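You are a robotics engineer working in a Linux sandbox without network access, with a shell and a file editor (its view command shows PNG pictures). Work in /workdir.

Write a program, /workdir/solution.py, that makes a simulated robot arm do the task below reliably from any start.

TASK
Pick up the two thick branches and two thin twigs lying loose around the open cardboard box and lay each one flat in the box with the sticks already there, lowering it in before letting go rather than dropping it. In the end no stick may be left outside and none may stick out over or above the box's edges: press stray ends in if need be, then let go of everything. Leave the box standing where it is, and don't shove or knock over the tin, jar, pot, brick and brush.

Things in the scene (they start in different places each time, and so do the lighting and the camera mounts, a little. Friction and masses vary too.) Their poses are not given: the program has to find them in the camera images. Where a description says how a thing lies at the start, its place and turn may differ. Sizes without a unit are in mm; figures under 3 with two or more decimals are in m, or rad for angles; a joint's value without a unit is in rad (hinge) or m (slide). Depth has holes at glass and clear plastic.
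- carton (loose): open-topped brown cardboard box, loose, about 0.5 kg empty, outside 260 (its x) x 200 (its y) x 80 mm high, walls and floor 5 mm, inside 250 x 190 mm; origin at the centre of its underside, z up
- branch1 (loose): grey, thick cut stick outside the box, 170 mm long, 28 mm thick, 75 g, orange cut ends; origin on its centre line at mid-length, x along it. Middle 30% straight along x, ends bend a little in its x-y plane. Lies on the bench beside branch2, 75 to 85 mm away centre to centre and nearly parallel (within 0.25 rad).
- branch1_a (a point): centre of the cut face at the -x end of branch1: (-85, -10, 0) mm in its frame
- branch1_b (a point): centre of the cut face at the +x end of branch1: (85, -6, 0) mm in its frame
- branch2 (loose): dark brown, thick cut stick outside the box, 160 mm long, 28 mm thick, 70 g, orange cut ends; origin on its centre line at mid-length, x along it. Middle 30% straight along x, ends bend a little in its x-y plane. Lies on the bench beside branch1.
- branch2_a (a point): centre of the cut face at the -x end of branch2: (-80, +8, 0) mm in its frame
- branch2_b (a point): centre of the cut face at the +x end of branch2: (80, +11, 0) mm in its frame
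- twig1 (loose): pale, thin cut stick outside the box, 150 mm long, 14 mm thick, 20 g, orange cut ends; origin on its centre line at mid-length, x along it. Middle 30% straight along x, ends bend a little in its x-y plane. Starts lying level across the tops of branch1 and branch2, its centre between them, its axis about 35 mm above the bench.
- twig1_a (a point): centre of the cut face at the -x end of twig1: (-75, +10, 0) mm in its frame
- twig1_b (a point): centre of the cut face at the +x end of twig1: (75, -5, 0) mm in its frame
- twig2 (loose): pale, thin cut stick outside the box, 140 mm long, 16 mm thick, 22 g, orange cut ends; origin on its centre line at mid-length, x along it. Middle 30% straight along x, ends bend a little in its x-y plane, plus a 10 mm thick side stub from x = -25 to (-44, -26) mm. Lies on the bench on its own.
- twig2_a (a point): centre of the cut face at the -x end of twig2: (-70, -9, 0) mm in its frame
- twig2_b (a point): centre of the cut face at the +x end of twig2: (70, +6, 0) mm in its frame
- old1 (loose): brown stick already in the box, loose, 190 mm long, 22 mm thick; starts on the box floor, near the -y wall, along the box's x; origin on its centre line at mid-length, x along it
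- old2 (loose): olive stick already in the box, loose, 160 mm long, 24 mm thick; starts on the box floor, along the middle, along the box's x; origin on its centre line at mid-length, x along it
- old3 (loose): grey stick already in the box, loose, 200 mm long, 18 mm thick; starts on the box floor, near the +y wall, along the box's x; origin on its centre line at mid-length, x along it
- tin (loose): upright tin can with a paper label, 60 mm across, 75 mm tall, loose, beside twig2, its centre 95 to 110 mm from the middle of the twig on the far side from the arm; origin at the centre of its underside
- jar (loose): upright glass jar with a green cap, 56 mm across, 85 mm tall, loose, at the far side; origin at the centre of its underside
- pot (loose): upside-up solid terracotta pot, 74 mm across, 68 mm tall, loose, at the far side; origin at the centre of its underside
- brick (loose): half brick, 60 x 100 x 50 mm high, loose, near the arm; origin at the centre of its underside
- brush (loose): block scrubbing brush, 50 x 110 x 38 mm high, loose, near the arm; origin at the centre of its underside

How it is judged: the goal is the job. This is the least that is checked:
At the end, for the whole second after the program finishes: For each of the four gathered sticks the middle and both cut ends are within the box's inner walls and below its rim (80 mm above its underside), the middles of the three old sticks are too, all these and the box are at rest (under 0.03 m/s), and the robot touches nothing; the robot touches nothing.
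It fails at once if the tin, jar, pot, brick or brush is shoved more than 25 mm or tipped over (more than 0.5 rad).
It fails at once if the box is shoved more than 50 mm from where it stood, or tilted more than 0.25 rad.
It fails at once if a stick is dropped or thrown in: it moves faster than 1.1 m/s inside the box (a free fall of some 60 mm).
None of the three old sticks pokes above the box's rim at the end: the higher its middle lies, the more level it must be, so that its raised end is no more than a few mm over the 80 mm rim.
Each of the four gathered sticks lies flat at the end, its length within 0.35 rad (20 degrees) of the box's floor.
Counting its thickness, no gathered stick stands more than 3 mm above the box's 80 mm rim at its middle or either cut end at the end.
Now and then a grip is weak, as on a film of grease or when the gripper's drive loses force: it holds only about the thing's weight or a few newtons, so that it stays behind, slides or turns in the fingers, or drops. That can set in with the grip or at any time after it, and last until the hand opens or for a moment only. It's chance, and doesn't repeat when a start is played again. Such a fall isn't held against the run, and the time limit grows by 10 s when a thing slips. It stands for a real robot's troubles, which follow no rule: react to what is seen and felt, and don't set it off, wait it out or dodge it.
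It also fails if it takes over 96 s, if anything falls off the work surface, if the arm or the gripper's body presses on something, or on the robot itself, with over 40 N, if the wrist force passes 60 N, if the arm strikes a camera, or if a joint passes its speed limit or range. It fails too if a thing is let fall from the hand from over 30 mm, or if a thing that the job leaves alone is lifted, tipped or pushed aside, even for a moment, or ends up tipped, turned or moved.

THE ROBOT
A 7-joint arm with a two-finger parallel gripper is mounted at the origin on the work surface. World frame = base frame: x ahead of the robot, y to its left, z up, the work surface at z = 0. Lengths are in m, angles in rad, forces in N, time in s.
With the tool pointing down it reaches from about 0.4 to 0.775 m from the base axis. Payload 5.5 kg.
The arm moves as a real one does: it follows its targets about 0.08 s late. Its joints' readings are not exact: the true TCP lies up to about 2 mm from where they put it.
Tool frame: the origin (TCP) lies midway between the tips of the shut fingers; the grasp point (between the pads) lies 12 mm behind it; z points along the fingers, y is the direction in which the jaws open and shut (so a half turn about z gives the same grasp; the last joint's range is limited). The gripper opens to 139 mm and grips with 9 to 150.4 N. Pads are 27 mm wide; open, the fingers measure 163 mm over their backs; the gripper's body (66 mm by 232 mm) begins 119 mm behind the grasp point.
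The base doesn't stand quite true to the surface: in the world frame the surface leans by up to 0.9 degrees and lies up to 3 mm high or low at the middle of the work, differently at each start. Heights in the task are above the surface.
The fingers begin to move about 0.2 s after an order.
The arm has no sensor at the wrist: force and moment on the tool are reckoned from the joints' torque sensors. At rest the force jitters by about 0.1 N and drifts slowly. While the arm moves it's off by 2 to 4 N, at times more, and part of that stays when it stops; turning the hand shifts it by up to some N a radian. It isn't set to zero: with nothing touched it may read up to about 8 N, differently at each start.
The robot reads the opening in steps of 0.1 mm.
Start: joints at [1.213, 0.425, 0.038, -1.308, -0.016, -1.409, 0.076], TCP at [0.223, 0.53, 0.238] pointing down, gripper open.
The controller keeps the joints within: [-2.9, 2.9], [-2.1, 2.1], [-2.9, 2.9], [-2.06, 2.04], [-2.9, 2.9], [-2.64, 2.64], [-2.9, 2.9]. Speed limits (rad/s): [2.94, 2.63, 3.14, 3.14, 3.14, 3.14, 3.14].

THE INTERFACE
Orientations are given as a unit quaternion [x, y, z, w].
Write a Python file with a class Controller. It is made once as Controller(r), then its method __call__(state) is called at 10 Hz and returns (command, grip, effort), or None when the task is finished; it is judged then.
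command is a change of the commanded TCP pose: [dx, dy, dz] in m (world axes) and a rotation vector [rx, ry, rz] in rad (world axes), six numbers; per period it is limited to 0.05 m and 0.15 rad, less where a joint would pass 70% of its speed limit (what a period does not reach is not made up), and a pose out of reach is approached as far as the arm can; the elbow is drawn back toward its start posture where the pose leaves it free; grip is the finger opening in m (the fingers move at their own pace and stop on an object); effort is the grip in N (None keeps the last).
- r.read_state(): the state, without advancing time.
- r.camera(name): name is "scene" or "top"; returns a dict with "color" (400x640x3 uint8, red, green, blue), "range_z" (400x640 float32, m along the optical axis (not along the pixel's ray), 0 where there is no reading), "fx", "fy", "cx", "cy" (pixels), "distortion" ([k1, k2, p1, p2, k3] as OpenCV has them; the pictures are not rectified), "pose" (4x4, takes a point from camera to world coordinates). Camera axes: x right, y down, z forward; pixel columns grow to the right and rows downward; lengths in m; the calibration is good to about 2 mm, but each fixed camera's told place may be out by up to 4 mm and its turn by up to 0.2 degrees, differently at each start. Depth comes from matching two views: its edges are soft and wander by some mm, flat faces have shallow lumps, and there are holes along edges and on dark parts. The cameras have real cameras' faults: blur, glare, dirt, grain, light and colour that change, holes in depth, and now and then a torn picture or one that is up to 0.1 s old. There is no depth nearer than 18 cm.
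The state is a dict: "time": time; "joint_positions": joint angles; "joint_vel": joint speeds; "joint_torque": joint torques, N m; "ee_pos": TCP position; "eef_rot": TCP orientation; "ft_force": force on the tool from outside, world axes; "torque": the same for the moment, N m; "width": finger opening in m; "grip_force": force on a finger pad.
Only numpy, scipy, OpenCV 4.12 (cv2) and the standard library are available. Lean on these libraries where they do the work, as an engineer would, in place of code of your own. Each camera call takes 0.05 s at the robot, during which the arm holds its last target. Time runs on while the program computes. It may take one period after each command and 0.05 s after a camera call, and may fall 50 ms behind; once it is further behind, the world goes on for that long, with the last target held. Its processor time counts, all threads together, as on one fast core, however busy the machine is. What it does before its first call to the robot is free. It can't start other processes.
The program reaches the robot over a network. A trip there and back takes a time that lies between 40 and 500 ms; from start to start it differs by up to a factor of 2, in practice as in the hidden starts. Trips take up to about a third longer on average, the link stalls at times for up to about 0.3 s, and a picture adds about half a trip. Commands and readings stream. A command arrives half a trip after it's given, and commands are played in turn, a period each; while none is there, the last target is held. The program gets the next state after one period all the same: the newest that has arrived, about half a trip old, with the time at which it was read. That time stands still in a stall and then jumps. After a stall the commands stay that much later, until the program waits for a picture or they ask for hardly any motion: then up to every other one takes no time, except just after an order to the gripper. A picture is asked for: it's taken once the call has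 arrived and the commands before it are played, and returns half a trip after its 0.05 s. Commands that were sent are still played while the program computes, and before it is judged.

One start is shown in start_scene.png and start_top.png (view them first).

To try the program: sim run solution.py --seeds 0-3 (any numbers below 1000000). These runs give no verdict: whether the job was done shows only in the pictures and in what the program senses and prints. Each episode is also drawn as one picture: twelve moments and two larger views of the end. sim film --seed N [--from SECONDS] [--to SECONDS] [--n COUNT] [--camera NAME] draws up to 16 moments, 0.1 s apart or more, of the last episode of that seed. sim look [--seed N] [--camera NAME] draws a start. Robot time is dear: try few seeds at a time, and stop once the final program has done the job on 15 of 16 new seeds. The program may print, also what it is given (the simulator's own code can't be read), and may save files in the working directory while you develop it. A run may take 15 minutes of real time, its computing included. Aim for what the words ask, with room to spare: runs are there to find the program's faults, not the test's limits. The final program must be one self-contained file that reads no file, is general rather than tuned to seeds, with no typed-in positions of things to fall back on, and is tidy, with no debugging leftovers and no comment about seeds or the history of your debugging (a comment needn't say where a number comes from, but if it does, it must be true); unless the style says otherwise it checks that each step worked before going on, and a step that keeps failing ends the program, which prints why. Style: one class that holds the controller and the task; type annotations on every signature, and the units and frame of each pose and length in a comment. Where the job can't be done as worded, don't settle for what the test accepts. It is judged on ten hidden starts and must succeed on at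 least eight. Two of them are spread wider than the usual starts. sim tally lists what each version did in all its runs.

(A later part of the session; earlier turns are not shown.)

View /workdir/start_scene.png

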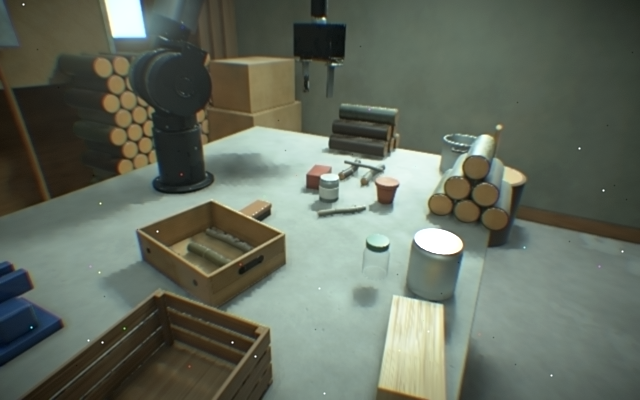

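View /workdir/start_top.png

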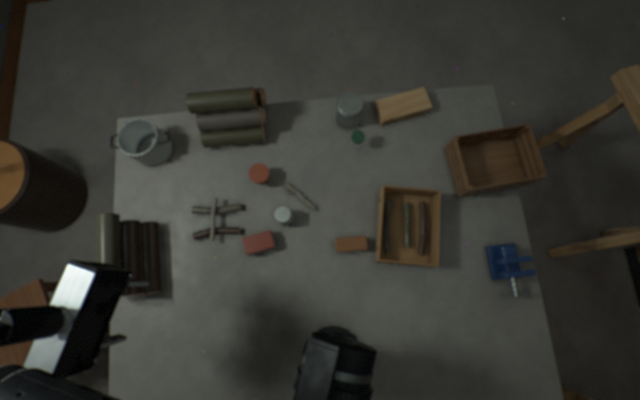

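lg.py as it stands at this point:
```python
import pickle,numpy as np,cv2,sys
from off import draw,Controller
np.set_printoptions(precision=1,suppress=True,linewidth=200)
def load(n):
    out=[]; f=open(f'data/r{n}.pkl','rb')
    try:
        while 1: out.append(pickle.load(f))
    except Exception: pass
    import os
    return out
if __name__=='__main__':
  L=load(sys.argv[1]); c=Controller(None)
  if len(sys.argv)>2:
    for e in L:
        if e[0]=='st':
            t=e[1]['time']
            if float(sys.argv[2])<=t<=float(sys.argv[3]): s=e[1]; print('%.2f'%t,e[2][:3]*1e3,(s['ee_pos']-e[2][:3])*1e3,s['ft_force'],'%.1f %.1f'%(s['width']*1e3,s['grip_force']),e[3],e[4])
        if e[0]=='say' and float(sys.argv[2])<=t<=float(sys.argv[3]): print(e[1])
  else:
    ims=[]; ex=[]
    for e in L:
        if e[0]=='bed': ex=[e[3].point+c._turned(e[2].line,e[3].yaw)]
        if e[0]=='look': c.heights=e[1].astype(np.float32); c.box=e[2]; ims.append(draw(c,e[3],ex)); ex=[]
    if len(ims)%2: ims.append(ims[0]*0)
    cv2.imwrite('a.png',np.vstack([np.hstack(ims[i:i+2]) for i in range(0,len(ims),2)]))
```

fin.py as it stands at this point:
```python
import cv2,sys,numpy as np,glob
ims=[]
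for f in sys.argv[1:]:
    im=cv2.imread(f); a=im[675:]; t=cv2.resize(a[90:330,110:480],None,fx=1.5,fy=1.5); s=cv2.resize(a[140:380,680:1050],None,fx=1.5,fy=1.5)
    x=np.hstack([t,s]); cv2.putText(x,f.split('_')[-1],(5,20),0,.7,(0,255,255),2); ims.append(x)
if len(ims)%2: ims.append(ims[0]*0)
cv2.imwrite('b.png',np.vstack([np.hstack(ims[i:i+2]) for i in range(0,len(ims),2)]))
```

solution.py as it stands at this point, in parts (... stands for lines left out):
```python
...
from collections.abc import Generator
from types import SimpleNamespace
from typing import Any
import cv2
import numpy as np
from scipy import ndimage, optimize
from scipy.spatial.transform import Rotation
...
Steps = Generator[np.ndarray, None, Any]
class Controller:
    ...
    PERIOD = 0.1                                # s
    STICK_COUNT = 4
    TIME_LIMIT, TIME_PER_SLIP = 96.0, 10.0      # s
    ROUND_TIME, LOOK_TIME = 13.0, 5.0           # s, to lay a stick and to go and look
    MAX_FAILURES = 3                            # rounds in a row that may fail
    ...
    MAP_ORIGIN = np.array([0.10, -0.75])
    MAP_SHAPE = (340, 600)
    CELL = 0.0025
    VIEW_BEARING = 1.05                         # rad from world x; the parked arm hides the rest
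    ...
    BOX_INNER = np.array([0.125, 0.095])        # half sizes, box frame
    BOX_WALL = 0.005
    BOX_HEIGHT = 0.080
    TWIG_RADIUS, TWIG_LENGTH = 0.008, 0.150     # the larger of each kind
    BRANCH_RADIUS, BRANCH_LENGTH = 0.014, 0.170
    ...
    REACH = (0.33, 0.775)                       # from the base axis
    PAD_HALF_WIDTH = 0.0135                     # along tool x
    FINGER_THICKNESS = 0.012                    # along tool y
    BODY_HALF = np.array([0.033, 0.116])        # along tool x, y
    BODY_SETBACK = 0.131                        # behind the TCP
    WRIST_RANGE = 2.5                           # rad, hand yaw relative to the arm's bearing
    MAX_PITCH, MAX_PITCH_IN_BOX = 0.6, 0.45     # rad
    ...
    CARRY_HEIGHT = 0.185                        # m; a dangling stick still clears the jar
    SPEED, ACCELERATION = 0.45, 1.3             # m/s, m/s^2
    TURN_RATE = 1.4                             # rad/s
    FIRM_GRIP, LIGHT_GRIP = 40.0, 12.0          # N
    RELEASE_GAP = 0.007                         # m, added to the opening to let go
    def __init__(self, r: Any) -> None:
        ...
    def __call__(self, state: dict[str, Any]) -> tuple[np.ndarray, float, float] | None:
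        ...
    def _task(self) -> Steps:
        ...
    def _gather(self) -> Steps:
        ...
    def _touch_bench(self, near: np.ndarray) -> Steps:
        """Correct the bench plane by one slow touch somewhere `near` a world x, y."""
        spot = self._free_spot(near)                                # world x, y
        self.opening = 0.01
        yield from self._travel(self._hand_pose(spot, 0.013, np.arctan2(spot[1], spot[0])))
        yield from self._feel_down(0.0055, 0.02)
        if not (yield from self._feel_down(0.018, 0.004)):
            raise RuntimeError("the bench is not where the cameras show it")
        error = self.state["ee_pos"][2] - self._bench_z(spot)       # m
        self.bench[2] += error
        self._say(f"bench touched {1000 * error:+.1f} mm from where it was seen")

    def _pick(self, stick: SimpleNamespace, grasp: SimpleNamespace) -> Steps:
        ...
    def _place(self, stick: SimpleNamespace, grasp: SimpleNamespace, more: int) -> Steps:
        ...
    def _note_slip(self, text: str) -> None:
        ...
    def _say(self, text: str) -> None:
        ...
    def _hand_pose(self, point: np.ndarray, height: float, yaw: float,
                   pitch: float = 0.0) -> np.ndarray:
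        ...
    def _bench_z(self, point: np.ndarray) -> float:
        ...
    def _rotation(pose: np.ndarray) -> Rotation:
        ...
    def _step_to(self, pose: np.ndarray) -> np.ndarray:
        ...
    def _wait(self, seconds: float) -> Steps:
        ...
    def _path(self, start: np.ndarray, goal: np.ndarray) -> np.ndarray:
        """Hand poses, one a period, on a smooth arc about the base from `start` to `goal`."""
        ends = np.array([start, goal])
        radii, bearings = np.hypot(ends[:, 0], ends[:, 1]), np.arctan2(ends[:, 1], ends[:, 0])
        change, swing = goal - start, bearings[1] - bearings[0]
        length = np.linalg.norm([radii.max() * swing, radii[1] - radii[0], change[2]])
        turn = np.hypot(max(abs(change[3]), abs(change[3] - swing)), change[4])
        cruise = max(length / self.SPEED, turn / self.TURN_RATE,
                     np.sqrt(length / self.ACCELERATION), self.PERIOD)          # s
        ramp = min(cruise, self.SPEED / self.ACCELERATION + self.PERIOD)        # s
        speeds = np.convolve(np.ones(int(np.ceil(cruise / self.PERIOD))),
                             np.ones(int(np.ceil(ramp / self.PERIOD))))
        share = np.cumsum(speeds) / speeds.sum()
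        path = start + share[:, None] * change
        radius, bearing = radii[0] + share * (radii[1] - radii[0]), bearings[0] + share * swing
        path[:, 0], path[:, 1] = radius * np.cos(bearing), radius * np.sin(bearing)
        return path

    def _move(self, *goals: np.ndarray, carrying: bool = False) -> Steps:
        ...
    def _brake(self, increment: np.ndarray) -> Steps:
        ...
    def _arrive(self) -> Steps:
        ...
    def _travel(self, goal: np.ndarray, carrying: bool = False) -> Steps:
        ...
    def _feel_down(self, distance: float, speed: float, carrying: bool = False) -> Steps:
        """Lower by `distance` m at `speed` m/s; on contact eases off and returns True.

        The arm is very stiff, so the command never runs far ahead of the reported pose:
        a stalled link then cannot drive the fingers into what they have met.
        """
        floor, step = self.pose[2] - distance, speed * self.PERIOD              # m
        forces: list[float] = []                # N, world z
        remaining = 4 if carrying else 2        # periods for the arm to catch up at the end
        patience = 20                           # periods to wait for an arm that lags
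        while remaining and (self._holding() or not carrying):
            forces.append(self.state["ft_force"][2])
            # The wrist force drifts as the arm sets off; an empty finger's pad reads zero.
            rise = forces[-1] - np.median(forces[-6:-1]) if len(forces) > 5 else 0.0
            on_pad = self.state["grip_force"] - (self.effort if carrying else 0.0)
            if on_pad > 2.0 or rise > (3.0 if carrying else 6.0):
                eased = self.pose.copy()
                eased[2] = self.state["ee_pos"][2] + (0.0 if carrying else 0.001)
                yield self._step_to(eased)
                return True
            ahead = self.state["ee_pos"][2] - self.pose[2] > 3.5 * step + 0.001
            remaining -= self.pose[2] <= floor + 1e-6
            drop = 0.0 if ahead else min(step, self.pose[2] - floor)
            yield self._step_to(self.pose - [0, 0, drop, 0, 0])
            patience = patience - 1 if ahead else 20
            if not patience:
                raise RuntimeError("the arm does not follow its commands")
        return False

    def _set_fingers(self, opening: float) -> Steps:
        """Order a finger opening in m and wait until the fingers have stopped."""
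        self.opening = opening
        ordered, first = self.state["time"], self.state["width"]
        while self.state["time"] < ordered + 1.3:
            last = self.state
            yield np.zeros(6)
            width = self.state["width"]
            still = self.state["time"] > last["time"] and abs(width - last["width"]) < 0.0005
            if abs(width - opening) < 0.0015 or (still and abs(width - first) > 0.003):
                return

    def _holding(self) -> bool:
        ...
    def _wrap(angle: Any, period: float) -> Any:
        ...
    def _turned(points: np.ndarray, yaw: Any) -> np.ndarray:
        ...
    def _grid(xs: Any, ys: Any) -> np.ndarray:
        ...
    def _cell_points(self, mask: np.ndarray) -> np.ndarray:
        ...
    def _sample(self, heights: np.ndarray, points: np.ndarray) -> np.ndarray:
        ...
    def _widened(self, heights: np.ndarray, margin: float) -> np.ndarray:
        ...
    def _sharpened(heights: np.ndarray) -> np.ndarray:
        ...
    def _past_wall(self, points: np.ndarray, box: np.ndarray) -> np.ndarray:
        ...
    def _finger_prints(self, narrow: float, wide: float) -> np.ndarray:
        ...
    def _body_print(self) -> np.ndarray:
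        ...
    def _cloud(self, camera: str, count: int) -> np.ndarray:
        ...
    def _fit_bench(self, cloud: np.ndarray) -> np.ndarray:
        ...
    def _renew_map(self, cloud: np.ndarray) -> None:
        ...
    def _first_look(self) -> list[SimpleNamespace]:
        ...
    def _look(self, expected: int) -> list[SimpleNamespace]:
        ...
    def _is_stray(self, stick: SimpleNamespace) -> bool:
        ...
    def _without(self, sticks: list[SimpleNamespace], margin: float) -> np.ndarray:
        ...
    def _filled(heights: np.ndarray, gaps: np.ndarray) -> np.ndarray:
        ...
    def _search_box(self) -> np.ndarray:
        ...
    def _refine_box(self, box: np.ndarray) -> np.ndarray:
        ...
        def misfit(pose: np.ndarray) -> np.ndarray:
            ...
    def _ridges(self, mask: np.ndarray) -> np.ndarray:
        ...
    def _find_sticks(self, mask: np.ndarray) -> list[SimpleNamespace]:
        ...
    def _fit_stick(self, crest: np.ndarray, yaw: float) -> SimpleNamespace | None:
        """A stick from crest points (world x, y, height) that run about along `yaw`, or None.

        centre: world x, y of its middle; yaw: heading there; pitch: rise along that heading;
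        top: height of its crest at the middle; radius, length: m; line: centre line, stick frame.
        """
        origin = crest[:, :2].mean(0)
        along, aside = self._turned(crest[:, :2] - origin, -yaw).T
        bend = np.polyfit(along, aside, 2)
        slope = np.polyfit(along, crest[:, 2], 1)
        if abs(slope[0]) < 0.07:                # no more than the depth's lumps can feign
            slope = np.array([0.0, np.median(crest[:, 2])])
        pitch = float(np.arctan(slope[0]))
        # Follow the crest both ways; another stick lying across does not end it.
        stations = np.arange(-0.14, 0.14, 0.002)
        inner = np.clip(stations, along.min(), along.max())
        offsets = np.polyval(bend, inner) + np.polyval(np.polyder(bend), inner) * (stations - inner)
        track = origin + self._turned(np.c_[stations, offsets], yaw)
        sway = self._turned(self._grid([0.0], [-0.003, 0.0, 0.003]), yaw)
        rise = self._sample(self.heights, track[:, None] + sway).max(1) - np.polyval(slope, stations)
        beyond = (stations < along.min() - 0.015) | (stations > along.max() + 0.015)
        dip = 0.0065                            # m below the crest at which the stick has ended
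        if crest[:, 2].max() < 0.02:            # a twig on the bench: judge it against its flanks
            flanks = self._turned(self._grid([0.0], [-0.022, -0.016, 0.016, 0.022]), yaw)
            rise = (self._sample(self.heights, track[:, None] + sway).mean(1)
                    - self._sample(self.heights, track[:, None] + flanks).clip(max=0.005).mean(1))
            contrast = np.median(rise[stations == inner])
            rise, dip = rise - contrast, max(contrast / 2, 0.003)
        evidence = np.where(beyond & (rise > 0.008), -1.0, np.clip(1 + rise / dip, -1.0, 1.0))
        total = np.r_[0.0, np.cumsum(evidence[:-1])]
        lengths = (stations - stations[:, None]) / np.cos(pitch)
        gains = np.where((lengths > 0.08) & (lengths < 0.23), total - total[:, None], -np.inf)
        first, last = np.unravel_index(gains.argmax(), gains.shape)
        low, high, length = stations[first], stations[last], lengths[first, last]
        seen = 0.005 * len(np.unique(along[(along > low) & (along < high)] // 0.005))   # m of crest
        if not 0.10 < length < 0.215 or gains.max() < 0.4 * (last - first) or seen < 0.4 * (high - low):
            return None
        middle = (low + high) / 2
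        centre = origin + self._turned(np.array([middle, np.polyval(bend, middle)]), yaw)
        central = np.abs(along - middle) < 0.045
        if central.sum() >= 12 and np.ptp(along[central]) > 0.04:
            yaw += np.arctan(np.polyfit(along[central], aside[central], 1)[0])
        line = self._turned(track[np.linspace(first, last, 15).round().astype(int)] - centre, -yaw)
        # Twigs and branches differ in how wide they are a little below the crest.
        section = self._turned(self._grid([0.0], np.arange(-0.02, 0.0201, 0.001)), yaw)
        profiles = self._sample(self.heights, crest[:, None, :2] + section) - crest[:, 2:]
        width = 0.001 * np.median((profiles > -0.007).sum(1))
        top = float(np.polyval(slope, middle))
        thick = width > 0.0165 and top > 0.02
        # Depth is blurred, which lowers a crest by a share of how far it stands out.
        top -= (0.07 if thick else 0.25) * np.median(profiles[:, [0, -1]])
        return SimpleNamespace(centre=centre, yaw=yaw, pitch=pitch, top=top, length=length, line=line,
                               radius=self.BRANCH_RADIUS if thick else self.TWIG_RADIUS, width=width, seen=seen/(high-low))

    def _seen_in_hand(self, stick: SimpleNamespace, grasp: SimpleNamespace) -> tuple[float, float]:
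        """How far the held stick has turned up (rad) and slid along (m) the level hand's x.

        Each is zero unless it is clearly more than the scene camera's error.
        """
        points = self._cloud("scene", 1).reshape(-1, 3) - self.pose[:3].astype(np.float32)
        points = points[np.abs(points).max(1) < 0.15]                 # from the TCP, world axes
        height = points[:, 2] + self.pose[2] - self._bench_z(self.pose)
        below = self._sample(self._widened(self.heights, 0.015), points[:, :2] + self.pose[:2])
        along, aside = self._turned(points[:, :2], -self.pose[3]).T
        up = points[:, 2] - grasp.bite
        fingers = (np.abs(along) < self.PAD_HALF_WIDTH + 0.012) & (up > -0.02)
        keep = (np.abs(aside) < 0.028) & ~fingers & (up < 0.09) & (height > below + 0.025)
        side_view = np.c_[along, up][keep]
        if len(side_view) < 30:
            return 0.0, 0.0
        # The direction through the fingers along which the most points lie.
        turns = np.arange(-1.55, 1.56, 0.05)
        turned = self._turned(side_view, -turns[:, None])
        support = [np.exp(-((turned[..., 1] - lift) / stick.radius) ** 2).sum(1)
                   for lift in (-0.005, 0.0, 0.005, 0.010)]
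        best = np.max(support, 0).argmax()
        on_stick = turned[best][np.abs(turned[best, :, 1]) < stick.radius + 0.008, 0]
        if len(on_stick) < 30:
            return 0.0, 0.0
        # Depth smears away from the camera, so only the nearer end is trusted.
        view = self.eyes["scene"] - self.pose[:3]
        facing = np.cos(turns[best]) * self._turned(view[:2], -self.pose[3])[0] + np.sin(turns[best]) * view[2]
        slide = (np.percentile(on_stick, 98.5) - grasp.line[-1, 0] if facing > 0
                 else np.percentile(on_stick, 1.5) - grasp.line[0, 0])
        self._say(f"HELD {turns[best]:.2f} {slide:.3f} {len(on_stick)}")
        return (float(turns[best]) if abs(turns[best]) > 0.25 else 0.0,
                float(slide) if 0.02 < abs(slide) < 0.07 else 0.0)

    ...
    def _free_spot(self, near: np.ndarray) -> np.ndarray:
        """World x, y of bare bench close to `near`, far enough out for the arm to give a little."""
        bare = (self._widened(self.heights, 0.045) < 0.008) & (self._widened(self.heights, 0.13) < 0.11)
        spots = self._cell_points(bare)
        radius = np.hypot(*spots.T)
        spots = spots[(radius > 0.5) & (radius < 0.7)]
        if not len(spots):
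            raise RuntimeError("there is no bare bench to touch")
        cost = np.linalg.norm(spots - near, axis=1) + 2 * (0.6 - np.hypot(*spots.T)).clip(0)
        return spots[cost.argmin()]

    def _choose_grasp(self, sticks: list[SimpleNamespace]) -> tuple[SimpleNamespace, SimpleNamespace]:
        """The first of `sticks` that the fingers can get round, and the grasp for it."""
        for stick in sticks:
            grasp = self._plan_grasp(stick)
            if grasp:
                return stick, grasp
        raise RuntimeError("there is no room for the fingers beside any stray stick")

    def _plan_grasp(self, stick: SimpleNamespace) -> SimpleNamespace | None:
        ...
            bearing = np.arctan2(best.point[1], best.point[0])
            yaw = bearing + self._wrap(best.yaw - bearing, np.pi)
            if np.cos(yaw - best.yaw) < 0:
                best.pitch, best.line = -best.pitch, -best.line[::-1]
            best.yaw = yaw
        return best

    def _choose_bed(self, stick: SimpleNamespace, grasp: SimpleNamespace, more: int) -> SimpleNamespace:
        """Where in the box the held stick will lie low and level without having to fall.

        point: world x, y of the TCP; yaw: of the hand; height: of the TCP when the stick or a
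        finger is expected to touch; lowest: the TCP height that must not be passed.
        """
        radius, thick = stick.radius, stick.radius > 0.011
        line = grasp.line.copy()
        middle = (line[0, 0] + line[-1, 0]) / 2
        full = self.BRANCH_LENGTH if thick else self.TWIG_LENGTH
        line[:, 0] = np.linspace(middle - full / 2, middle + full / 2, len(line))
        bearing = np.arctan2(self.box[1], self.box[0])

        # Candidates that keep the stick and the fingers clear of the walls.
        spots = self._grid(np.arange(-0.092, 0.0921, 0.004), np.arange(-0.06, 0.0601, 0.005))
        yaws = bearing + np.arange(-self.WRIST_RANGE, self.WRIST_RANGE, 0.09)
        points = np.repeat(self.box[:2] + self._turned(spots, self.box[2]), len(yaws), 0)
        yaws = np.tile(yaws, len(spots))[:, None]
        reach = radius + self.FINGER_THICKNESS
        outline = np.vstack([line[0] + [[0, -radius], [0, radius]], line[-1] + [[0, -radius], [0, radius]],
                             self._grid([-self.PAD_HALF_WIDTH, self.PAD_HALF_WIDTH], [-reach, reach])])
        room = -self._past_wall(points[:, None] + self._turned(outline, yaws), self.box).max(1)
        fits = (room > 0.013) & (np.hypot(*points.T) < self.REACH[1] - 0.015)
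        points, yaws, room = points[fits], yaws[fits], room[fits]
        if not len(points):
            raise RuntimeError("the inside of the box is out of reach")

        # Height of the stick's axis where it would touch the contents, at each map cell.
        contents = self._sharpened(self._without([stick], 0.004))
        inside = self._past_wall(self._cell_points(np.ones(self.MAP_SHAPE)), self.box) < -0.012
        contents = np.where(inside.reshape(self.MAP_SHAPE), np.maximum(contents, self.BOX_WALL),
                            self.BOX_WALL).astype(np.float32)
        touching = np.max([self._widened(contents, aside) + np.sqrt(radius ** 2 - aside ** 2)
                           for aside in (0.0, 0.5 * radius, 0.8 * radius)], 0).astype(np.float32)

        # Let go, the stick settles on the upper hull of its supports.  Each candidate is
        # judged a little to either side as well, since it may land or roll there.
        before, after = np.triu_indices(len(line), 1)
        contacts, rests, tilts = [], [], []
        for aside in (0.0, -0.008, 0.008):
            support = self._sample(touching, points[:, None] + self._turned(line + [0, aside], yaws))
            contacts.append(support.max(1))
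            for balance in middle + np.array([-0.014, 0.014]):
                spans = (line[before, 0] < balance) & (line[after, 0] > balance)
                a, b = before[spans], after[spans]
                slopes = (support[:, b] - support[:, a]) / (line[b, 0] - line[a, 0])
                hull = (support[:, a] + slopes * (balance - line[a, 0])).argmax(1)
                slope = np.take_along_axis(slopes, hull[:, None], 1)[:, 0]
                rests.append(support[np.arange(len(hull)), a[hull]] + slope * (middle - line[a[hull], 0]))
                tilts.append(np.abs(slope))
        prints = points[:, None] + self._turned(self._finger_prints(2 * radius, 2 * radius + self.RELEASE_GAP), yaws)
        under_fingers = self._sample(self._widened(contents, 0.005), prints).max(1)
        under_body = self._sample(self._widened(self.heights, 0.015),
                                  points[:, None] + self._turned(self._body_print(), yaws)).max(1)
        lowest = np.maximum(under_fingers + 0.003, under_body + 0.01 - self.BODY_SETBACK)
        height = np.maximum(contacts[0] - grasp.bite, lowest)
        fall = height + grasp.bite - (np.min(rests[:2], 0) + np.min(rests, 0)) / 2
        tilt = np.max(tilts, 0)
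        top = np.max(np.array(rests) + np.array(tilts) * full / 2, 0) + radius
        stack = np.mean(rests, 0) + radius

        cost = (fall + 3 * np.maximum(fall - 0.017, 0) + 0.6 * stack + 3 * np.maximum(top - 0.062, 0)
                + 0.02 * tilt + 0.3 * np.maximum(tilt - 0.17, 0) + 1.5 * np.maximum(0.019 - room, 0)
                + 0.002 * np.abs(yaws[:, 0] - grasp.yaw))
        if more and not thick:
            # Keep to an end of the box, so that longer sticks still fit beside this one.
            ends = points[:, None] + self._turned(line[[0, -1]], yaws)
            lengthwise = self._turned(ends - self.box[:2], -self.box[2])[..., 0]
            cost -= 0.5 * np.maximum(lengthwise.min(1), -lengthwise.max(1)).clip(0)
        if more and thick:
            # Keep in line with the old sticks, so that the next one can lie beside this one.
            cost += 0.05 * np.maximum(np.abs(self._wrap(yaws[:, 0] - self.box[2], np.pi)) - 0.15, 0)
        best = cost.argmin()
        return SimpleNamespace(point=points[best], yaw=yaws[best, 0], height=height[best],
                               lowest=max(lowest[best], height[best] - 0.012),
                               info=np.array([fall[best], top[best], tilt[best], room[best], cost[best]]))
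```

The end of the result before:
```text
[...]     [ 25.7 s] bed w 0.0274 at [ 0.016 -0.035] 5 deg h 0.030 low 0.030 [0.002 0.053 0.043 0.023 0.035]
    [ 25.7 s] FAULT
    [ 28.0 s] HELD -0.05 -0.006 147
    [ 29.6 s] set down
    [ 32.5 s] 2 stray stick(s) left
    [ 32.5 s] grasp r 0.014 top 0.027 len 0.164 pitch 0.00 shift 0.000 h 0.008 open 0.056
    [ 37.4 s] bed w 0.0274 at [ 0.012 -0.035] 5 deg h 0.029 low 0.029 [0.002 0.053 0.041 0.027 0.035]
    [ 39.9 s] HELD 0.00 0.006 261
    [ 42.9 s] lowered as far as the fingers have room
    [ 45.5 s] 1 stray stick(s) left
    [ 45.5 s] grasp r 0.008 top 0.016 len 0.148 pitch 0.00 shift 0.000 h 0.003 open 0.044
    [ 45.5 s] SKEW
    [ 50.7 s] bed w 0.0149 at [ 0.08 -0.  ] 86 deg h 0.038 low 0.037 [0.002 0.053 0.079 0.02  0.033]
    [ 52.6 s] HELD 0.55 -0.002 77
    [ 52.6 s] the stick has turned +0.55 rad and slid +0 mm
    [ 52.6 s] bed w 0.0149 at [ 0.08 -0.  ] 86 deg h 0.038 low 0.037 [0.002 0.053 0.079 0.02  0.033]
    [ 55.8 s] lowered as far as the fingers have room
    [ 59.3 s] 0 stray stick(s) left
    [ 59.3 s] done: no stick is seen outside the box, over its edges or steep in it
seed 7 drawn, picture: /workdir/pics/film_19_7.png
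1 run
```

```bash
cd /workdir; sim tally | tail -3; python3 lg.py 7 36.8 38.8 | cut -c1-110;  python3 lg.py 7 69 70.4| cut -c1-110; python3 - <<'E'
from lg import *
for n in (7,):
    S=[e for e in load(n) if e[0]=='st']; f0=np.median([e[1]['ft_force'] for e in S],0)
    for e in S:
        if np.linalg.norm(e[1]['ft_force']-f0)>14: print('%.2f'%e[1]['time'],e[2][:3]*1e3,(e[1]['ee_pos']-e[2][:3])*1e3,e[1]['ft_force']-f0,e[1]['grip_force'])
S=[e for e in load(8) if e[0]=='st']
for e in S:
    v=abs(e[1]['joint_vel'])/[2.94,2.63,3.14,3.14,3.14,3.14,3.14]
    if v.max()>.5: print('%.2f'%e[1]['time'],e[2][:3]*1e3,v)
E
python3 lg.py 7; python3 fin.py pics/film_18_6.png pics/film_19_7.png
```

View /workdir/a.png

View /workdir/b.png

```text
version 8, f1.py: 1 runs, on seeds 6; peak wrist force 48 N, highest fall 14 mm, largest shift of a thing to be left alone 0 mm
version 9, f2.py: 1 runs, on seeds 7; peak wrist force 22 N, highest fall 7 mm, largest shift of a thing to be left alone 0 mm
The program as it stands hasn't run.
36.85 [502.  379.3  12.8] [1.2 0.8 4.1] [-3.   4.2  1.1] 56.0 0.0 0.056 40.0
36.95 [502.  379.3  12.8] [0.4 0.3 0.9] [-3.4  4.6  1.1] 56.0 0.0 0.056 40.0
37.05 [502.  379.3  12.8] [-0.3 -0.3 -0.2] [-3.   4.4  0.8] 56.0 0.0 0.0 40.0
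37.15 [502.  379.3  12.8] [-0.4 -0.4  0.1] [-3.5  4.1  0.6] 56.0 0.0 0.0 40.0
37.25 [502.  379.3  12.8] [ 0.1 -0.1  0.6] [-3.4  4.   0.1] 56.0 0.0 0.0 40.0
37.34 [502.  379.3  12.8] [0.2 0.1 0.6] [-3.2  3.8 -0.4] 53.9 0.0 0.0 40.0
37.44 [502.  379.3  12.8] [0.3 0.1 0.4] [-2.6  3.8 -0.2] 31.3 0.1 0.0 40.0
37.55 [502.  379.3  12.8] [0.4 0.2 0.4] [-4.3  3.   2. ] 27.7 39.1 0.0 40.0
no sound grip: 28 mm, 17 N
37.65 [502.  379.3  12.8] [0.4 0.3 0.4] [-3.7  3.3  0.9] 27.7 17.3 0.056 40.0
37.75 [502.  379.3  12.8] [0.4 0.3 0.4] [-4.2  2.9  1.3] 27.7 14.6 0.056 40.0
37.84 [502.  379.3  12.8] [0.4 0.3 0.4] [-3.5  3.4  0.3] 27.7 14.6 0.056 40.0
37.94 [502.  379.3  12.8] [0.3 0.2 0.3] [-3.7  3.2 -0. ] 29.8 0.0 0.056 40.0
38.04 [502.  379.3  12.8] [0.2 0.1 0.3] [-3.3  3.2 -0. ] 49.9 0.0 0.056 40.0
38.15 [502.  379.3  12.8] [0.1 0.1 0.3] [-3.2  3.3 -0. ] 55.3 0.0 0.0 40.0
38.25 [502.  379.3  12.8] [0.1 0.1 0.3] [-3.3  3.3 -0.2] 55.9 0.0 0.0 40.0
38.34 [502.  379.3  12.8] [0.1 0.  0.4] [-3.3  3.2 -0.1] 56.0 0.0 0.0 40.0
38.45 [502.  379.3  12.8] [0.1 0.  0.4] [-3.3  3.3 -0.1] 52.7 0.0 0.0 40.0
38.55 [502.  379.3  12.8] [0.1 0.  0.4] [-3.4  3.4 -0.1] 28.9 0.0 0.0 40.0
38.65 [502.  379.3  12.8] [0.1 0.  0.3] [-3.3  3.3 -0.1] 27.4 40.0 0.0 40.0
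bed w 0.0274 at [-0.016 -0.01 ] 5 deg h 0.039 low 0.033 [0.001 0.059 0.025 0.025 0.04 ]
FAULT
38.74 [502.  379.3  23.8] [  0.1   0.  -10.6] [-3.3  3.3 -0.2] 27.4 40.0 0.0 40.0
69.06 [596.   92.1   6.3] [-0.3 -0.1  0.3] [-3.3  5.   1.1] 44.0 0.0 0.0 40.0
69.16 [596.   92.1   6.3] [0.2 0.  0.6] [-3.7  4.8  0.2] 43.6 0.0 0.0 40.0
69.25 [596.   92.1   6.3] [0.3 0.1 0.6] [-3.8  4.6  0.2] 25.9 0.0 0.0 40.0
69.36 [596.   92.1   6.3] [0.5 0.1 0.5] [-4.5  4.2  4.1] 15.3 39.8 0.0 40.0
bed w 0.0153 at [-0.012 -0.   ] -77 deg h 0.036 low 0.035 [0.    0.05  0.017 0.02  0.03 ]
69.46 [596.   92.1  13.6] [ 0.6  0.1 -6.8] [-5.   4.3  5.1] 15.3 39.8 0.0 40.0
69.56 [596.   92.1  28.2] [  0.5   0.1 -21.5] [-3.7  4.5  0.5] 15.8 2.8 0.0 40.0
69.66 [596.   92.1  50. ] [  0.4   0.1 -43.5] [-3.9  4.6  0.3] 16.0 0.6 0.0 40.0
69.76 [596.   92.1  79.2] [ -1.   -0.1 -71.4] [-2.4  4.6 -1.3] 16.0 0.5 0.0 40.0
69.86 [596.   92.1 115.6] [ -2.2  -0.3 -99.3] [-3.7  3.7 -2.5] 10.0 0.0 0.0 40.0
69.95 [596.   92.1 139.7] [  -1.6   -0.3 -106.9] [-3.1  5.6 -3.4] 1.5 0.0 0.0 40.0
70.06 [596.   92.1 151.7] [ -0.9  -0.5 -91.3] [-2.8  5.3 -1.8] 0.4 0.0 0.0 40.0
the stick slipped out of the fingers
70.15 [596.   92.1 161.3] [ -0.8  -0.1 -71.4] [-2.9  3.1 -0.1] 0.4 0.0 0.0 40.0
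70.26 [596.   92.1 180.4] [  1.2   0.6 -53.5] [-2.2  5.   2.2] 0.4 0.0 0.0 40.0
70.35 [596.   92.1 209.1] [  2.2   0.9 -61.7] [-2.4  3.8  2.2] 0.4 0.0 0.0 40.0
7.07 [565.  202.5   4.6] [ 0.3  0.1 -1. ] [-2.7  1.3 16.5] 7.910498147830367
7.17 [565.  202.5  13.3] [ 0.3  0.1 -9.8] [-6.2  0.8 27.8] 13.419309096159395
7.28 [565.  202.5  30.8] [  0.3   0.1 -27.3] [-9.3  0.8 39.9] 19.44957714775228
7.37 [565.  202.5  57. ] [  0.3   0.1 -53.5] [-12.5   0.6  50.1] 24.6149528134265
60.93 [ 562.8 -244.7   40.2] [ 0.7 -1.3 -0.6] [ 0.2  0.  22.3] 12.001200467348099
7.96 [ 597.3 -221.2  141.2] [0.1 0.2 0.1 0.4 0.1 0.6 0.2]
9.06 [ 597.3 -227.2   42. ] [0.1 0.2 0.1 0.  0.6 0.2 0.6]
9.16 [ 597.3 -227.2   42. ] [0.1 0.2 0.1 0.  0.6 0.1 0.7]
11.82 [631.2 -95.6 191.1] [0.4 0.2 0.2 0.1 0.2 0.1 0.6]
11.93 [634.5 -68.5 191.1] [0.4 0.3 0.2 0.2 0.1 0.2 0.6]
12.03 [636.7 -41.4 191.1] [0.3 0.3 0.2 0.2 0.1 0.3 0.6]
12.12 [637.8 -14.2 191.1] [0.2 0.3 0.1 0.2 0.1 0.3 0.5]
51.87 [594.5 187.4 191. ] [0.5 0.1 0.1 0.1 0.2 0.1 0.5]
51.97 [588.7 205.  191. ] [0.4 0.  0.1 0.  0.3 0.  0.5]
```

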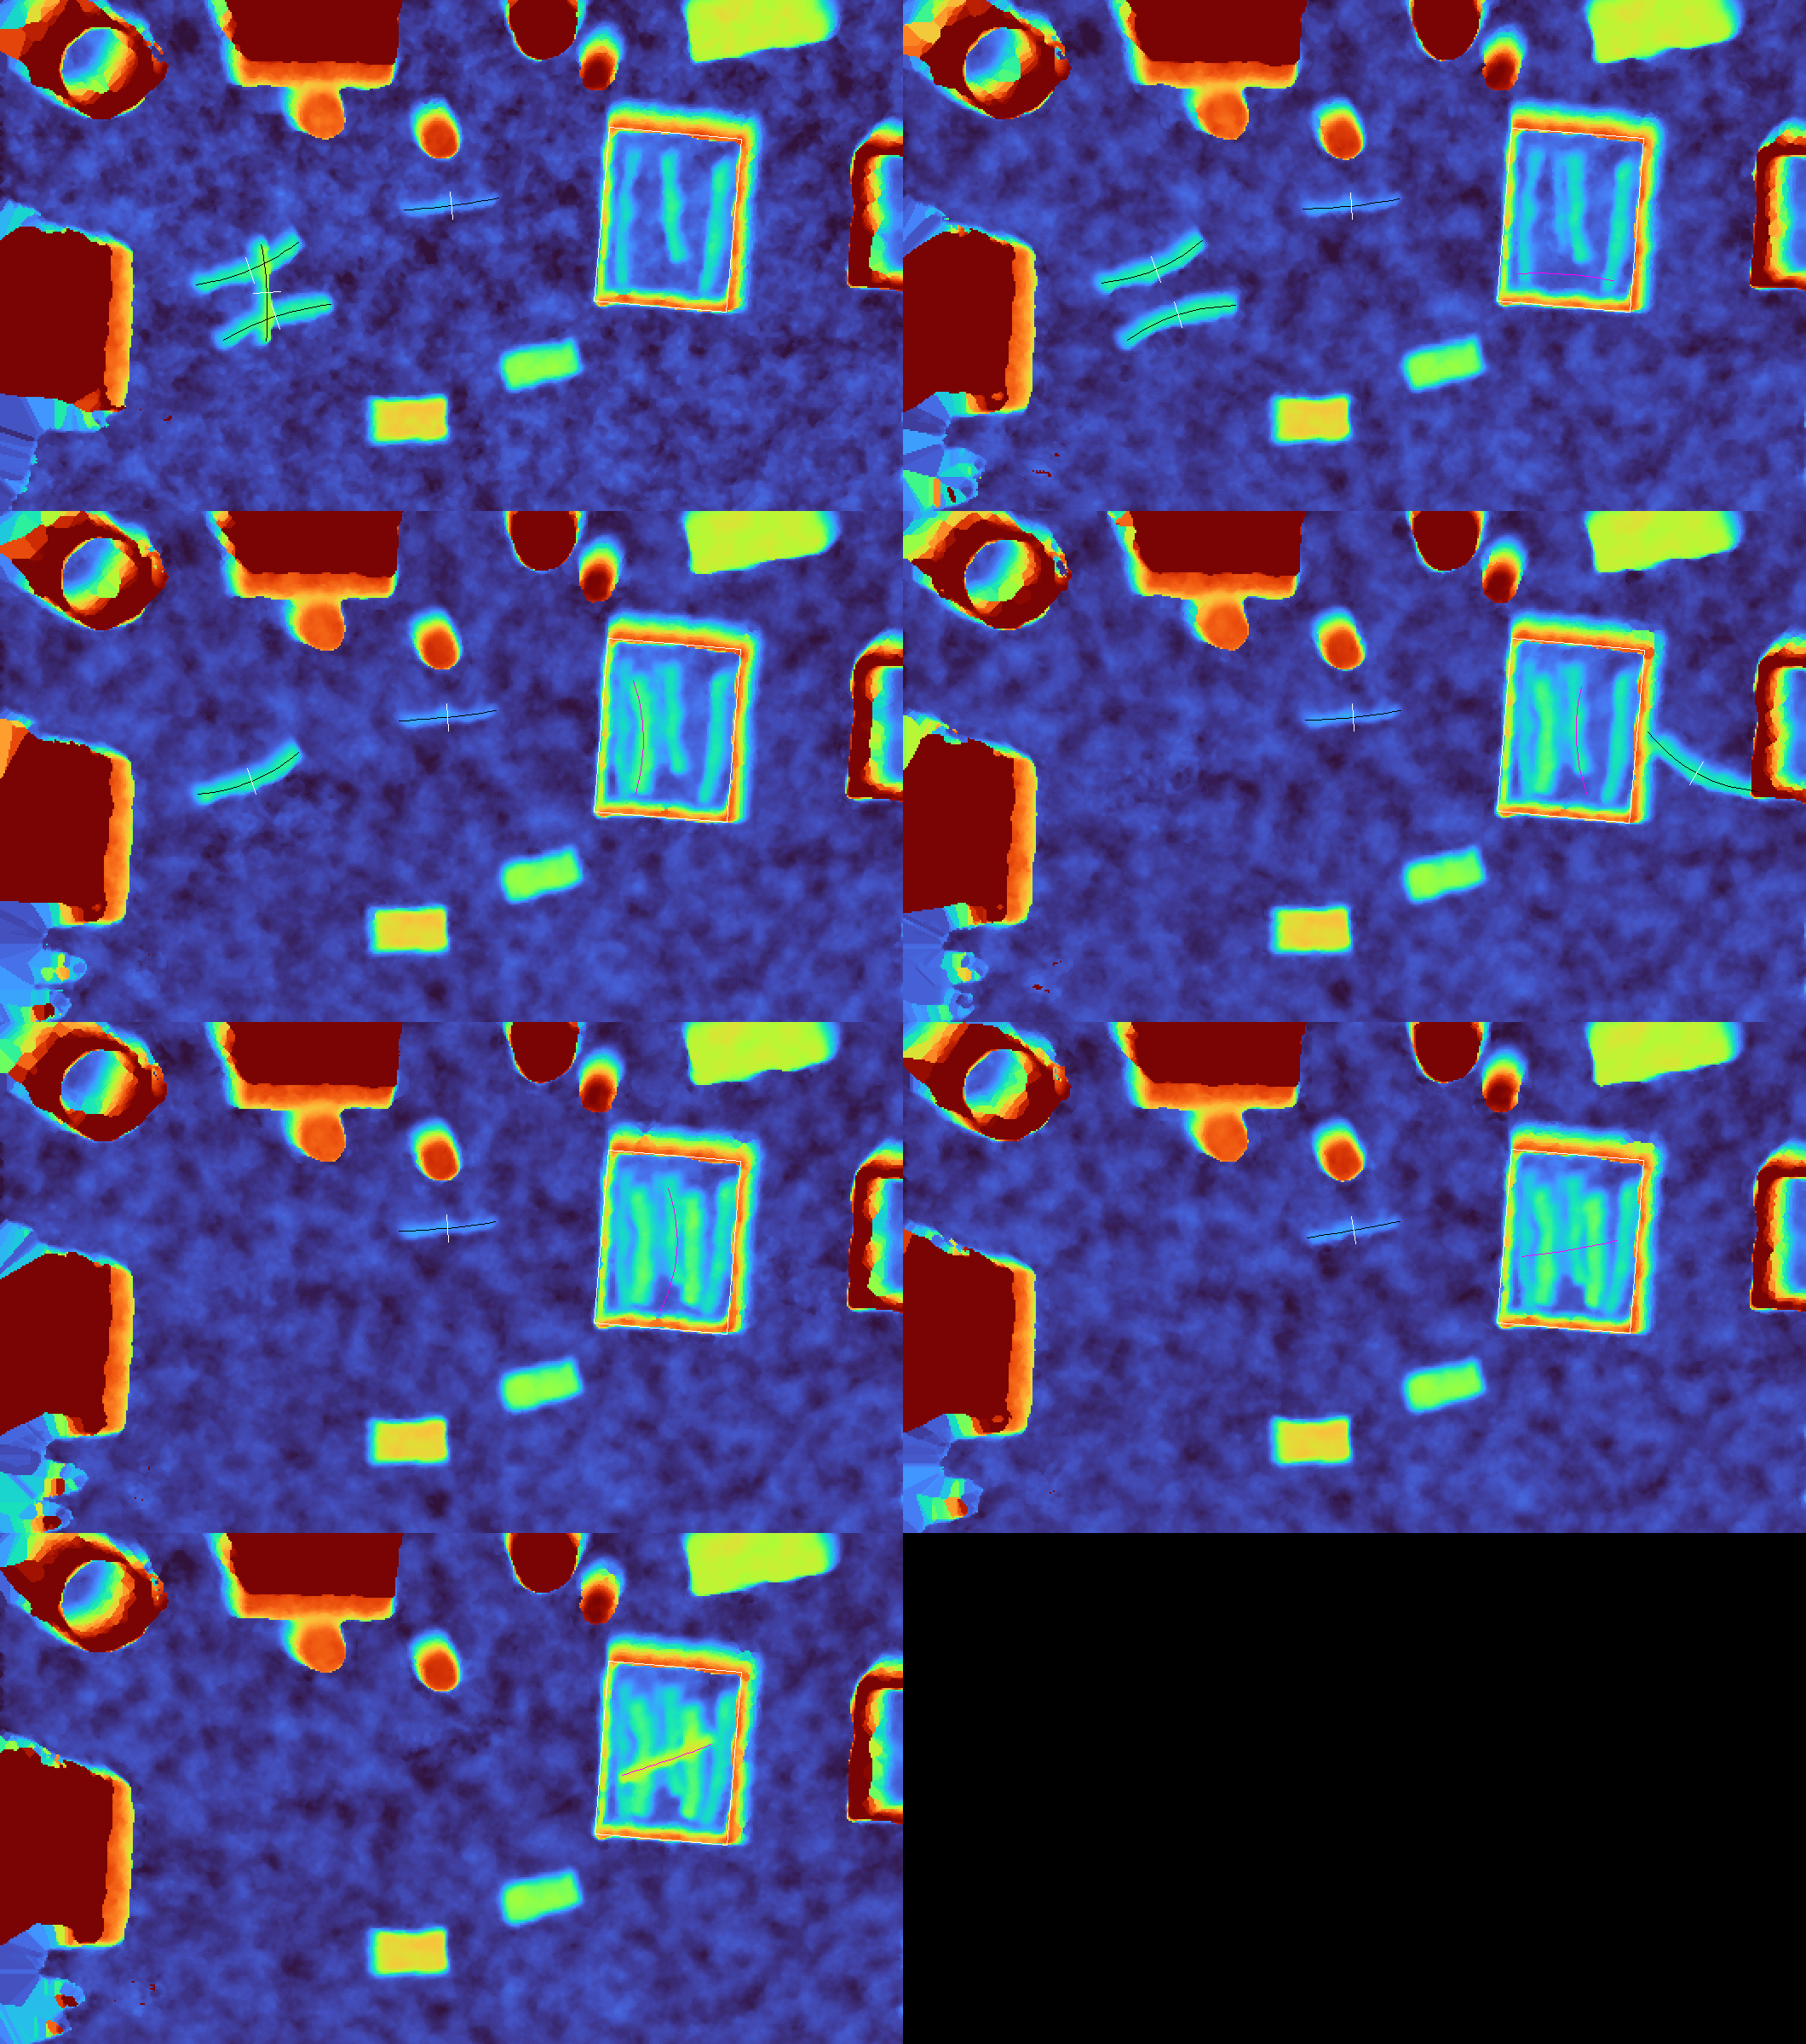

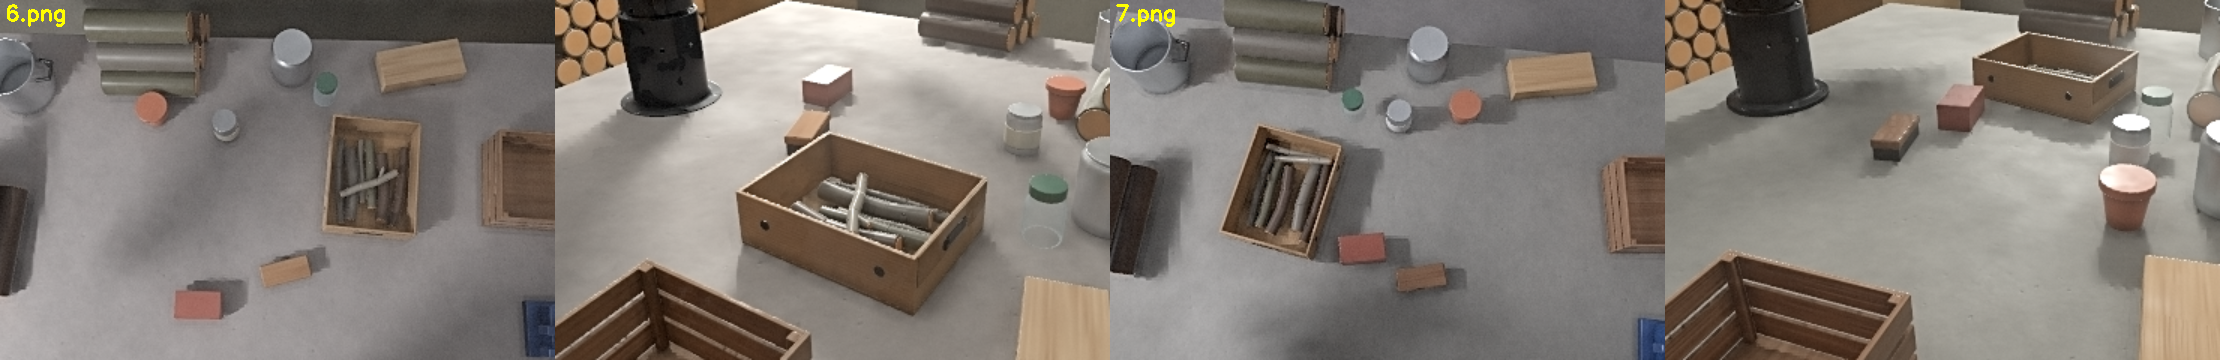

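```bash
cd /workdir; python3 - <<'E'
s=open('solution.py').read()
def rep(a,b):
    global s
    assert s.count(a)==1,a
    s=s.replace(a,b)
def between(a,b,new):
    global s
    i=s.index(a); j=s.index(b,i) if b else len(s); s=s[:i]+new+s[j:]
between("        floor, step = self.pose[2] - distance","    def _set_fingers(",'''        floor, step = self.pose[2] - distance, speed * self.PERIOD              # m
        lead = 0.0003 + 2.6 * step              # m by which the command may be ahead
        forces: list[float] = []                # N, world z
        remaining = 4 if carrying else 2        # periods for the arm to catch up at the end
        while remaining and (self._holding() or not carrying):
            last, target = self.state, self.pose.copy()
            forces.append(last["ft_force"][2])
            # The wrist force drifts as the arm sets off; an empty finger's pad reads zero.
            rise = forces[-1] - np.median(forces[-6:-1]) if len(forces) > 5 else 0.0
            on_pad = last["grip_force"] - (self.effort if carrying else 0.0)
            if on_pad > 2.0 or rise > (3.0 if carrying else 6.0):
                target[2] = last["ee_pos"][2] + (0.0 if carrying else 0.001)
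                yield self._step_to(target)
                return True
            remaining -= target[2] <= floor + 1e-6
            target[2] = min(target[2], max(target[2] - step, last["ee_pos"][2] - lead, floor))
            yield self._step_to(target)
            if len(forces) > 8 and self.state["time"] > last["time"] and self._stuck(last):
                lead += 0.00005
        return False

    def _stuck(self, earlier: dict[str, Any]) -> bool:
        """Whether the TCP has stayed at the height it had in an `earlier` state."""
        return abs(self.state["ee_pos"][2] - earlier["ee_pos"][2]) < 0.00003

''')
rep("self._feel_down(0.018, 0.004)","self._feel_down(0.018, 0.0035)")
rep("abs(change[3] - swing)), change[4])","abs(change[3] - swing)), 2 * change[4])")
rep('''World x, y of bare bench close to `near`, far enough out for the arm to give a little.''','''World x, y of bare bench within easy reach and close to `near`, m.''')
rep('''(radius > 0.5) & (radius < 0.7)]''','''(radius > 0.45) & (radius < 0.7)]''')
between("        cost = np.linalg.norm(spots - near","    def _choose_grasp","        return spots[np.linalg.norm(spots - near, axis=1).argmin()]\n\n")
rep('''        self._say(f"HELD {turns[best]:.2f} {slide:.3f} {len(on_stick)}")\n''','')
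rep(", width=width, seen=seen/(high-low))",")")
between("    def _choose_bed(",None,'''    def _choose_bed(self, stick: SimpleNamespace, grasp: SimpleNamespace, more: int) -> SimpleNamespace:
        """Where in the box the held stick will lie low and level without having to fall.

        `more` sticks are still to come after it.  Of the result, point: world x, y of the TCP;
        yaw: of the hand; height: of the TCP when the stick is expected to touch, or the fingers
        to run out of room; lowest: the TCP height that must not be passed.
        """
        radius, thick = stick.radius, stick.radius > 0.011
        length = self.BRANCH_LENGTH if thick else self.TWIG_LENGTH
        line = grasp.line.copy()                # along and across the hand, m
        line[:, 0] = line[:, 0].mean() + np.linspace(-length / 2, length / 2, len(line))
        points, yaws, room = self._bed_candidates(line, radius)

        inside = self._past_wall(self._cell_points(np.ones(self.MAP_SHAPE)), self.box) < -0.012
        contents = self._sharpened(self._without([stick], 0.004)) * inside.reshape(self.MAP_SHAPE)
        contents = contents.clip(self.BOX_WALL)
        # Height of the stick's axis where it would touch the contents, at each map cell.
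        touching = np.max([self._widened(contents, aside) + np.sqrt(radius ** 2 - aside ** 2)
                           for aside in (0.0, 0.5 * radius, 0.8 * radius)], 0)
        # Each candidate is judged a little to either side as well: it may land or roll there.
        supports = [self._sample(touching, points[:, None] + self._turned(line + [0, aside], yaws[:, None]))
                    for aside in (0.0, -0.008, 0.008)]
        rests, tilts = np.moveaxis([self._settled(support, length, balance)
                                    for support in supports for balance in (-0.014, 0.014)], 1, 0)

        def highest_under(heights: np.ndarray, hand_points: np.ndarray) -> np.ndarray:
            return self._sample(heights, points[:, None] + self._turned(hand_points, yaws[:, None])).max(1)

        prints = self._finger_prints(2 * radius, 2 * radius + self.RELEASE_GAP)
        lowest = np.maximum(
            highest_under(self._widened(contents, 0.005), prints) + 0.003,
            highest_under(self._widened(self.heights, 0.015), self._body_print()) + 0.01 - self.BODY_SETBACK)
        height = np.maximum(supports[0].max(1) - grasp.bite, lowest)
        fall = height + grasp.bite - (rests[:2].min(0) + rests.min(0)) / 2      # m
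        top = (rests + tilts * length / 2).max(0) + radius                      # height, m
        tilt = tilts.max(0)

        cost = (fall + 3 * (fall - 0.017).clip(0)
                + 0.6 * rests.mean(0) + 3 * (top - 0.062).clip(0)
                + 0.02 * tilt + 0.3 * (tilt - 0.17).clip(0)
                + 1.5 * (0.019 - room).clip(0)
                + 0.002 * np.abs(yaws - grasp.yaw))
        if more and thick:
            # Keep in line with the old sticks, so that the next one can lie beside this one.
            cost += 0.05 * (np.abs(self._wrap(yaws - self.box[2], np.pi)) - 0.15).clip(0)
        elif more:
            # Keep to an end of the box, so that the branches still fit beside this twig.
            ends = points[:, None] + self._turned(line[[0, -1]], yaws[:, None])
            lengthwise = self._turned(ends - self.box[:2], -self.box[2])[..., 0]
            cost -= 0.5 * np.maximum(lengthwise.min(1), -lengthwise.max(1)).clip(0)
        best = cost.argmin()
        return SimpleNamespace(point=points[best], yaw=yaws[best], height=height[best],
                               lowest=max(lowest[best], height[best] - 0.012))

    def _bed_candidates(self, line: np.ndarray, radius: float) -> tuple[np.ndarray, np.ndarray, np.ndarray]:
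        """Hand placings that keep the fingers and a held stick clear of the box's walls.

        `line` is the stick's centre line along and across the hand, m.
        Returns the TCP's world x, y, the hand's yaw and the room left to the nearest wall, m.
        """
        spots = self._grid(np.arange(-0.092, 0.0921, 0.004), np.arange(-0.06, 0.0601, 0.005))   # box frame
        yaws = np.arctan2(self.box[1], self.box[0]) + np.arange(-self.WRIST_RANGE, self.WRIST_RANGE, 0.09)
        points = np.repeat(self.box[:2] + self._turned(spots, self.box[2]), len(yaws), 0)
        yaws = np.tile(yaws, len(spots))
        sides, backs = np.array([[0, -radius], [0, radius]]), radius + self.FINGER_THICKNESS
        outline = np.vstack([line[0] + sides, line[-1] + sides,
                             self._grid([-self.PAD_HALF_WIDTH, self.PAD_HALF_WIDTH], [-backs, backs])])
        room = -self._past_wall(points[:, None] + self._turned(outline, yaws[:, None]), self.box).max(1)
        fits = (room > 0.013) & (np.hypot(*points.T) < self.REACH[1] - 0.035)
        if not fits.any():
            raise RuntimeError("the inside of the box is out of reach")
        return points[fits], yaws[fits], room[fits]

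    @staticmethod
    def _settled(support: np.ndarray, length: float, balance: float) -> tuple[np.ndarray, np.ndarray]:
        """Height of the middle (m) and slope of sticks that settle on the hull of their supports.

        Each row of `support` holds heights at even steps along a stick `length` m long,
        whose centre of mass is `balance` m from its middle.
        """
        along = np.linspace(-length / 2, length / 2, support.shape[1])
        a, b = np.nonzero((along[:, None] < balance) & (along > balance))
        slopes = (support[:, b] - support[:, a]) / (along[b] - along[a])
        pair = (support[:, a] + slopes * (balance - along[a])).argmax(1)
        rows = np.arange(len(support))
        slope = slopes[rows, pair]
        return support[rows, a[pair]] - slope * along[a[pair]], np.abs(slope)
''')
open('solution.py','w').write(s)
E
(cat solution.py dev_tail.py fault_tail.py; echo "FAULTS={1:(0.02,0.042,1.57,0.05),3:(0.08,-0.05,0.785,0.078)}; SKEW={}") > f1.py; sim run f1.py --seeds 8
(cat solution.py dev_tail.py fault_tail.py; echo "FAULTS={2:(-0.07,0.0,0.0,0.052),5:(0.0,-0.155,1.57,0.045)}; SKEW={}") > f2.py; sim run f2.py --seeds 9; sim tally | tail -3
```

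```text
seed 8: ran (71.52 s, 0.5 s of it while the program computed)
  peaks (forces smoothed over 0.04 s; joint_speed as a share of its limit): {'wrist_N': 22.27, 'joint_speed': 0.41}
  printed:
    log 9
    [ 10.5 s] bench touched +0.3 mm from where it was seen
    [ 10.5 s] grasp r 0.008 top 0.040 len 0.146 pitch 0.00 shift 0.000 h 0.026 open 0.044
    [ 14.8 s] bed w 0.0132 at [ 0.088 -0.   ] -88 deg h 0.031 low 0.031 0
    [ 14.8 s] FAULT
    [ 20.3 s] lowered as far as the fingers have room
    [ 22.4 s] 3 stray stick(s) left
    [ 22.4 s] grasp r 0.014 top 0.028 len 0.168 pitch 0.00 shift 0.000 h 0.008 open 0.056
    [ 28.0 s] bed w 0.0274 at [-0.024  0.05 ] -1 deg h 0.041 low 0.030 0
    [ 33.5 s] set down
    [ 35.6 s] 2 stray stick(s) left
    [ 35.6 s] grasp r 0.014 top 0.027 len 0.164 pitch 0.00 shift 0.000 h 0.008 open 0.056
    [ 41.0 s] bed w 0.0275 at [-0.02  -0.005] -11 deg h 0.054 low 0.054 0
    [ 41.0 s] FAULT
    [ 46.0 s] set down
    [ 48.4 s] 1 stray stick(s) left
    [ 48.4 s] grasp r 0.008 top 0.014 len 0.142 pitch 0.00 shift 0.000 h 0.003 open 0.044
    [ 53.3 s] no sound grip: 16 mm, 11 N
    [ 54.4 s] bed w 0.0153 at [0.    0.015] 40 deg h 0.037 low 0.037 0
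    [ 54.9 s] the stick slipped out of the fingers
    [ 57.7 s] 1 stray stick(s) left
    [ 57.7 s] grasp r 0.008 top 0.015 len 0.142 pitch 0.00 shift 0.000 h 0.003 open 0.044
    [ 62.8 s] bed w 0.0153 at [0.012 0.02 ] 40 deg h 0.037 low 0.036 0
    [ 67.6 s] lowered as far as the fingers have room
    [ 69.7 s] 0 stray stick(s) left
    [ 69.7 s] done: no stick is seen outside the box, over its edges or steep in it
seed 8 drawn, picture: /workdir/pics/film_20_8.png
1 run
seed 9: ran (62.48 s, 0.52 s of it while the program computed)
  peaks (forces smoothed over 0.04 s; joint_speed as a share of its limit): {'wrist_N': 26.42, 'joint_speed': 0.39}
  printed:
    log 10
    [  6.8 s] bench touched -0.1 mm from where it was seen
    [  6.8 s] grasp r 0.008 top 0.042 len 0.144 pitch 0.00 shift 0.000 h 0.028 open 0.044
    [ 10.7 s] bed w 0.0132 at [-0.08 -0.  ] -79 deg h 0.033 low 0.033 0
    [ 16.2 s] lowered as far as the fingers have room
    [ 20.0 s] 3 stray stick(s) left
    [ 20.0 s] grasp r 0.014 top 0.029 len 0.172 pitch 0.00 shift 0.000 h 0.009 open 0.056
    [ 24.5 s] bed w 0.0274 at [0.02  0.015] -7 deg h 0.039 low 0.038 0
    [ 24.5 s] FAULT
    [ 29.4 s] set down
    [ 33.2 s] 2 stray stick(s) left
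    [ 33.2 s] grasp r 0.014 top 0.027 len 0.166 pitch 0.00 shift 0.000 h 0.008 open 0.056
    [ 37.0 s] bed w 0.0274 at [-0.012  0.03 ] 3 deg h 0.043 low 0.039 0
    [ 43.1 s] lowered as far as the fingers have room
    [ 46.6 s] 1 stray stick(s) left
    [ 46.6 s] grasp r 0.008 top 0.014 len 0.146 pitch 0.00 shift 0.000 h 0.003 open 0.044
    [ 51.2 s] bed w 0.0153 at [-0.028 -0.04 ] 19 deg h 0.034 low 0.034 0
    [ 56.3 s] lowered as far as the fingers have room
    [ 60.5 s] 0 stray stick(s) left
    [ 60.5 s] done: no stick is seen outside the box, over its edges or steep in it
seed 9 drawn, picture: /workdir/pics/film_21_9.png
1 run
version 10, f1.py: 1 runs, on seeds 8; peak wrist force 22 N, highest fall 20 mm, largest shift of a thing to be left alone 0 mm
version 11, f2.py: 1 runs, on seeds 9; peak wrist force 26 N, highest fall 4 mm, largest shift of a thing to be left alone 0 mm
The program as it stands hasn't run.
```

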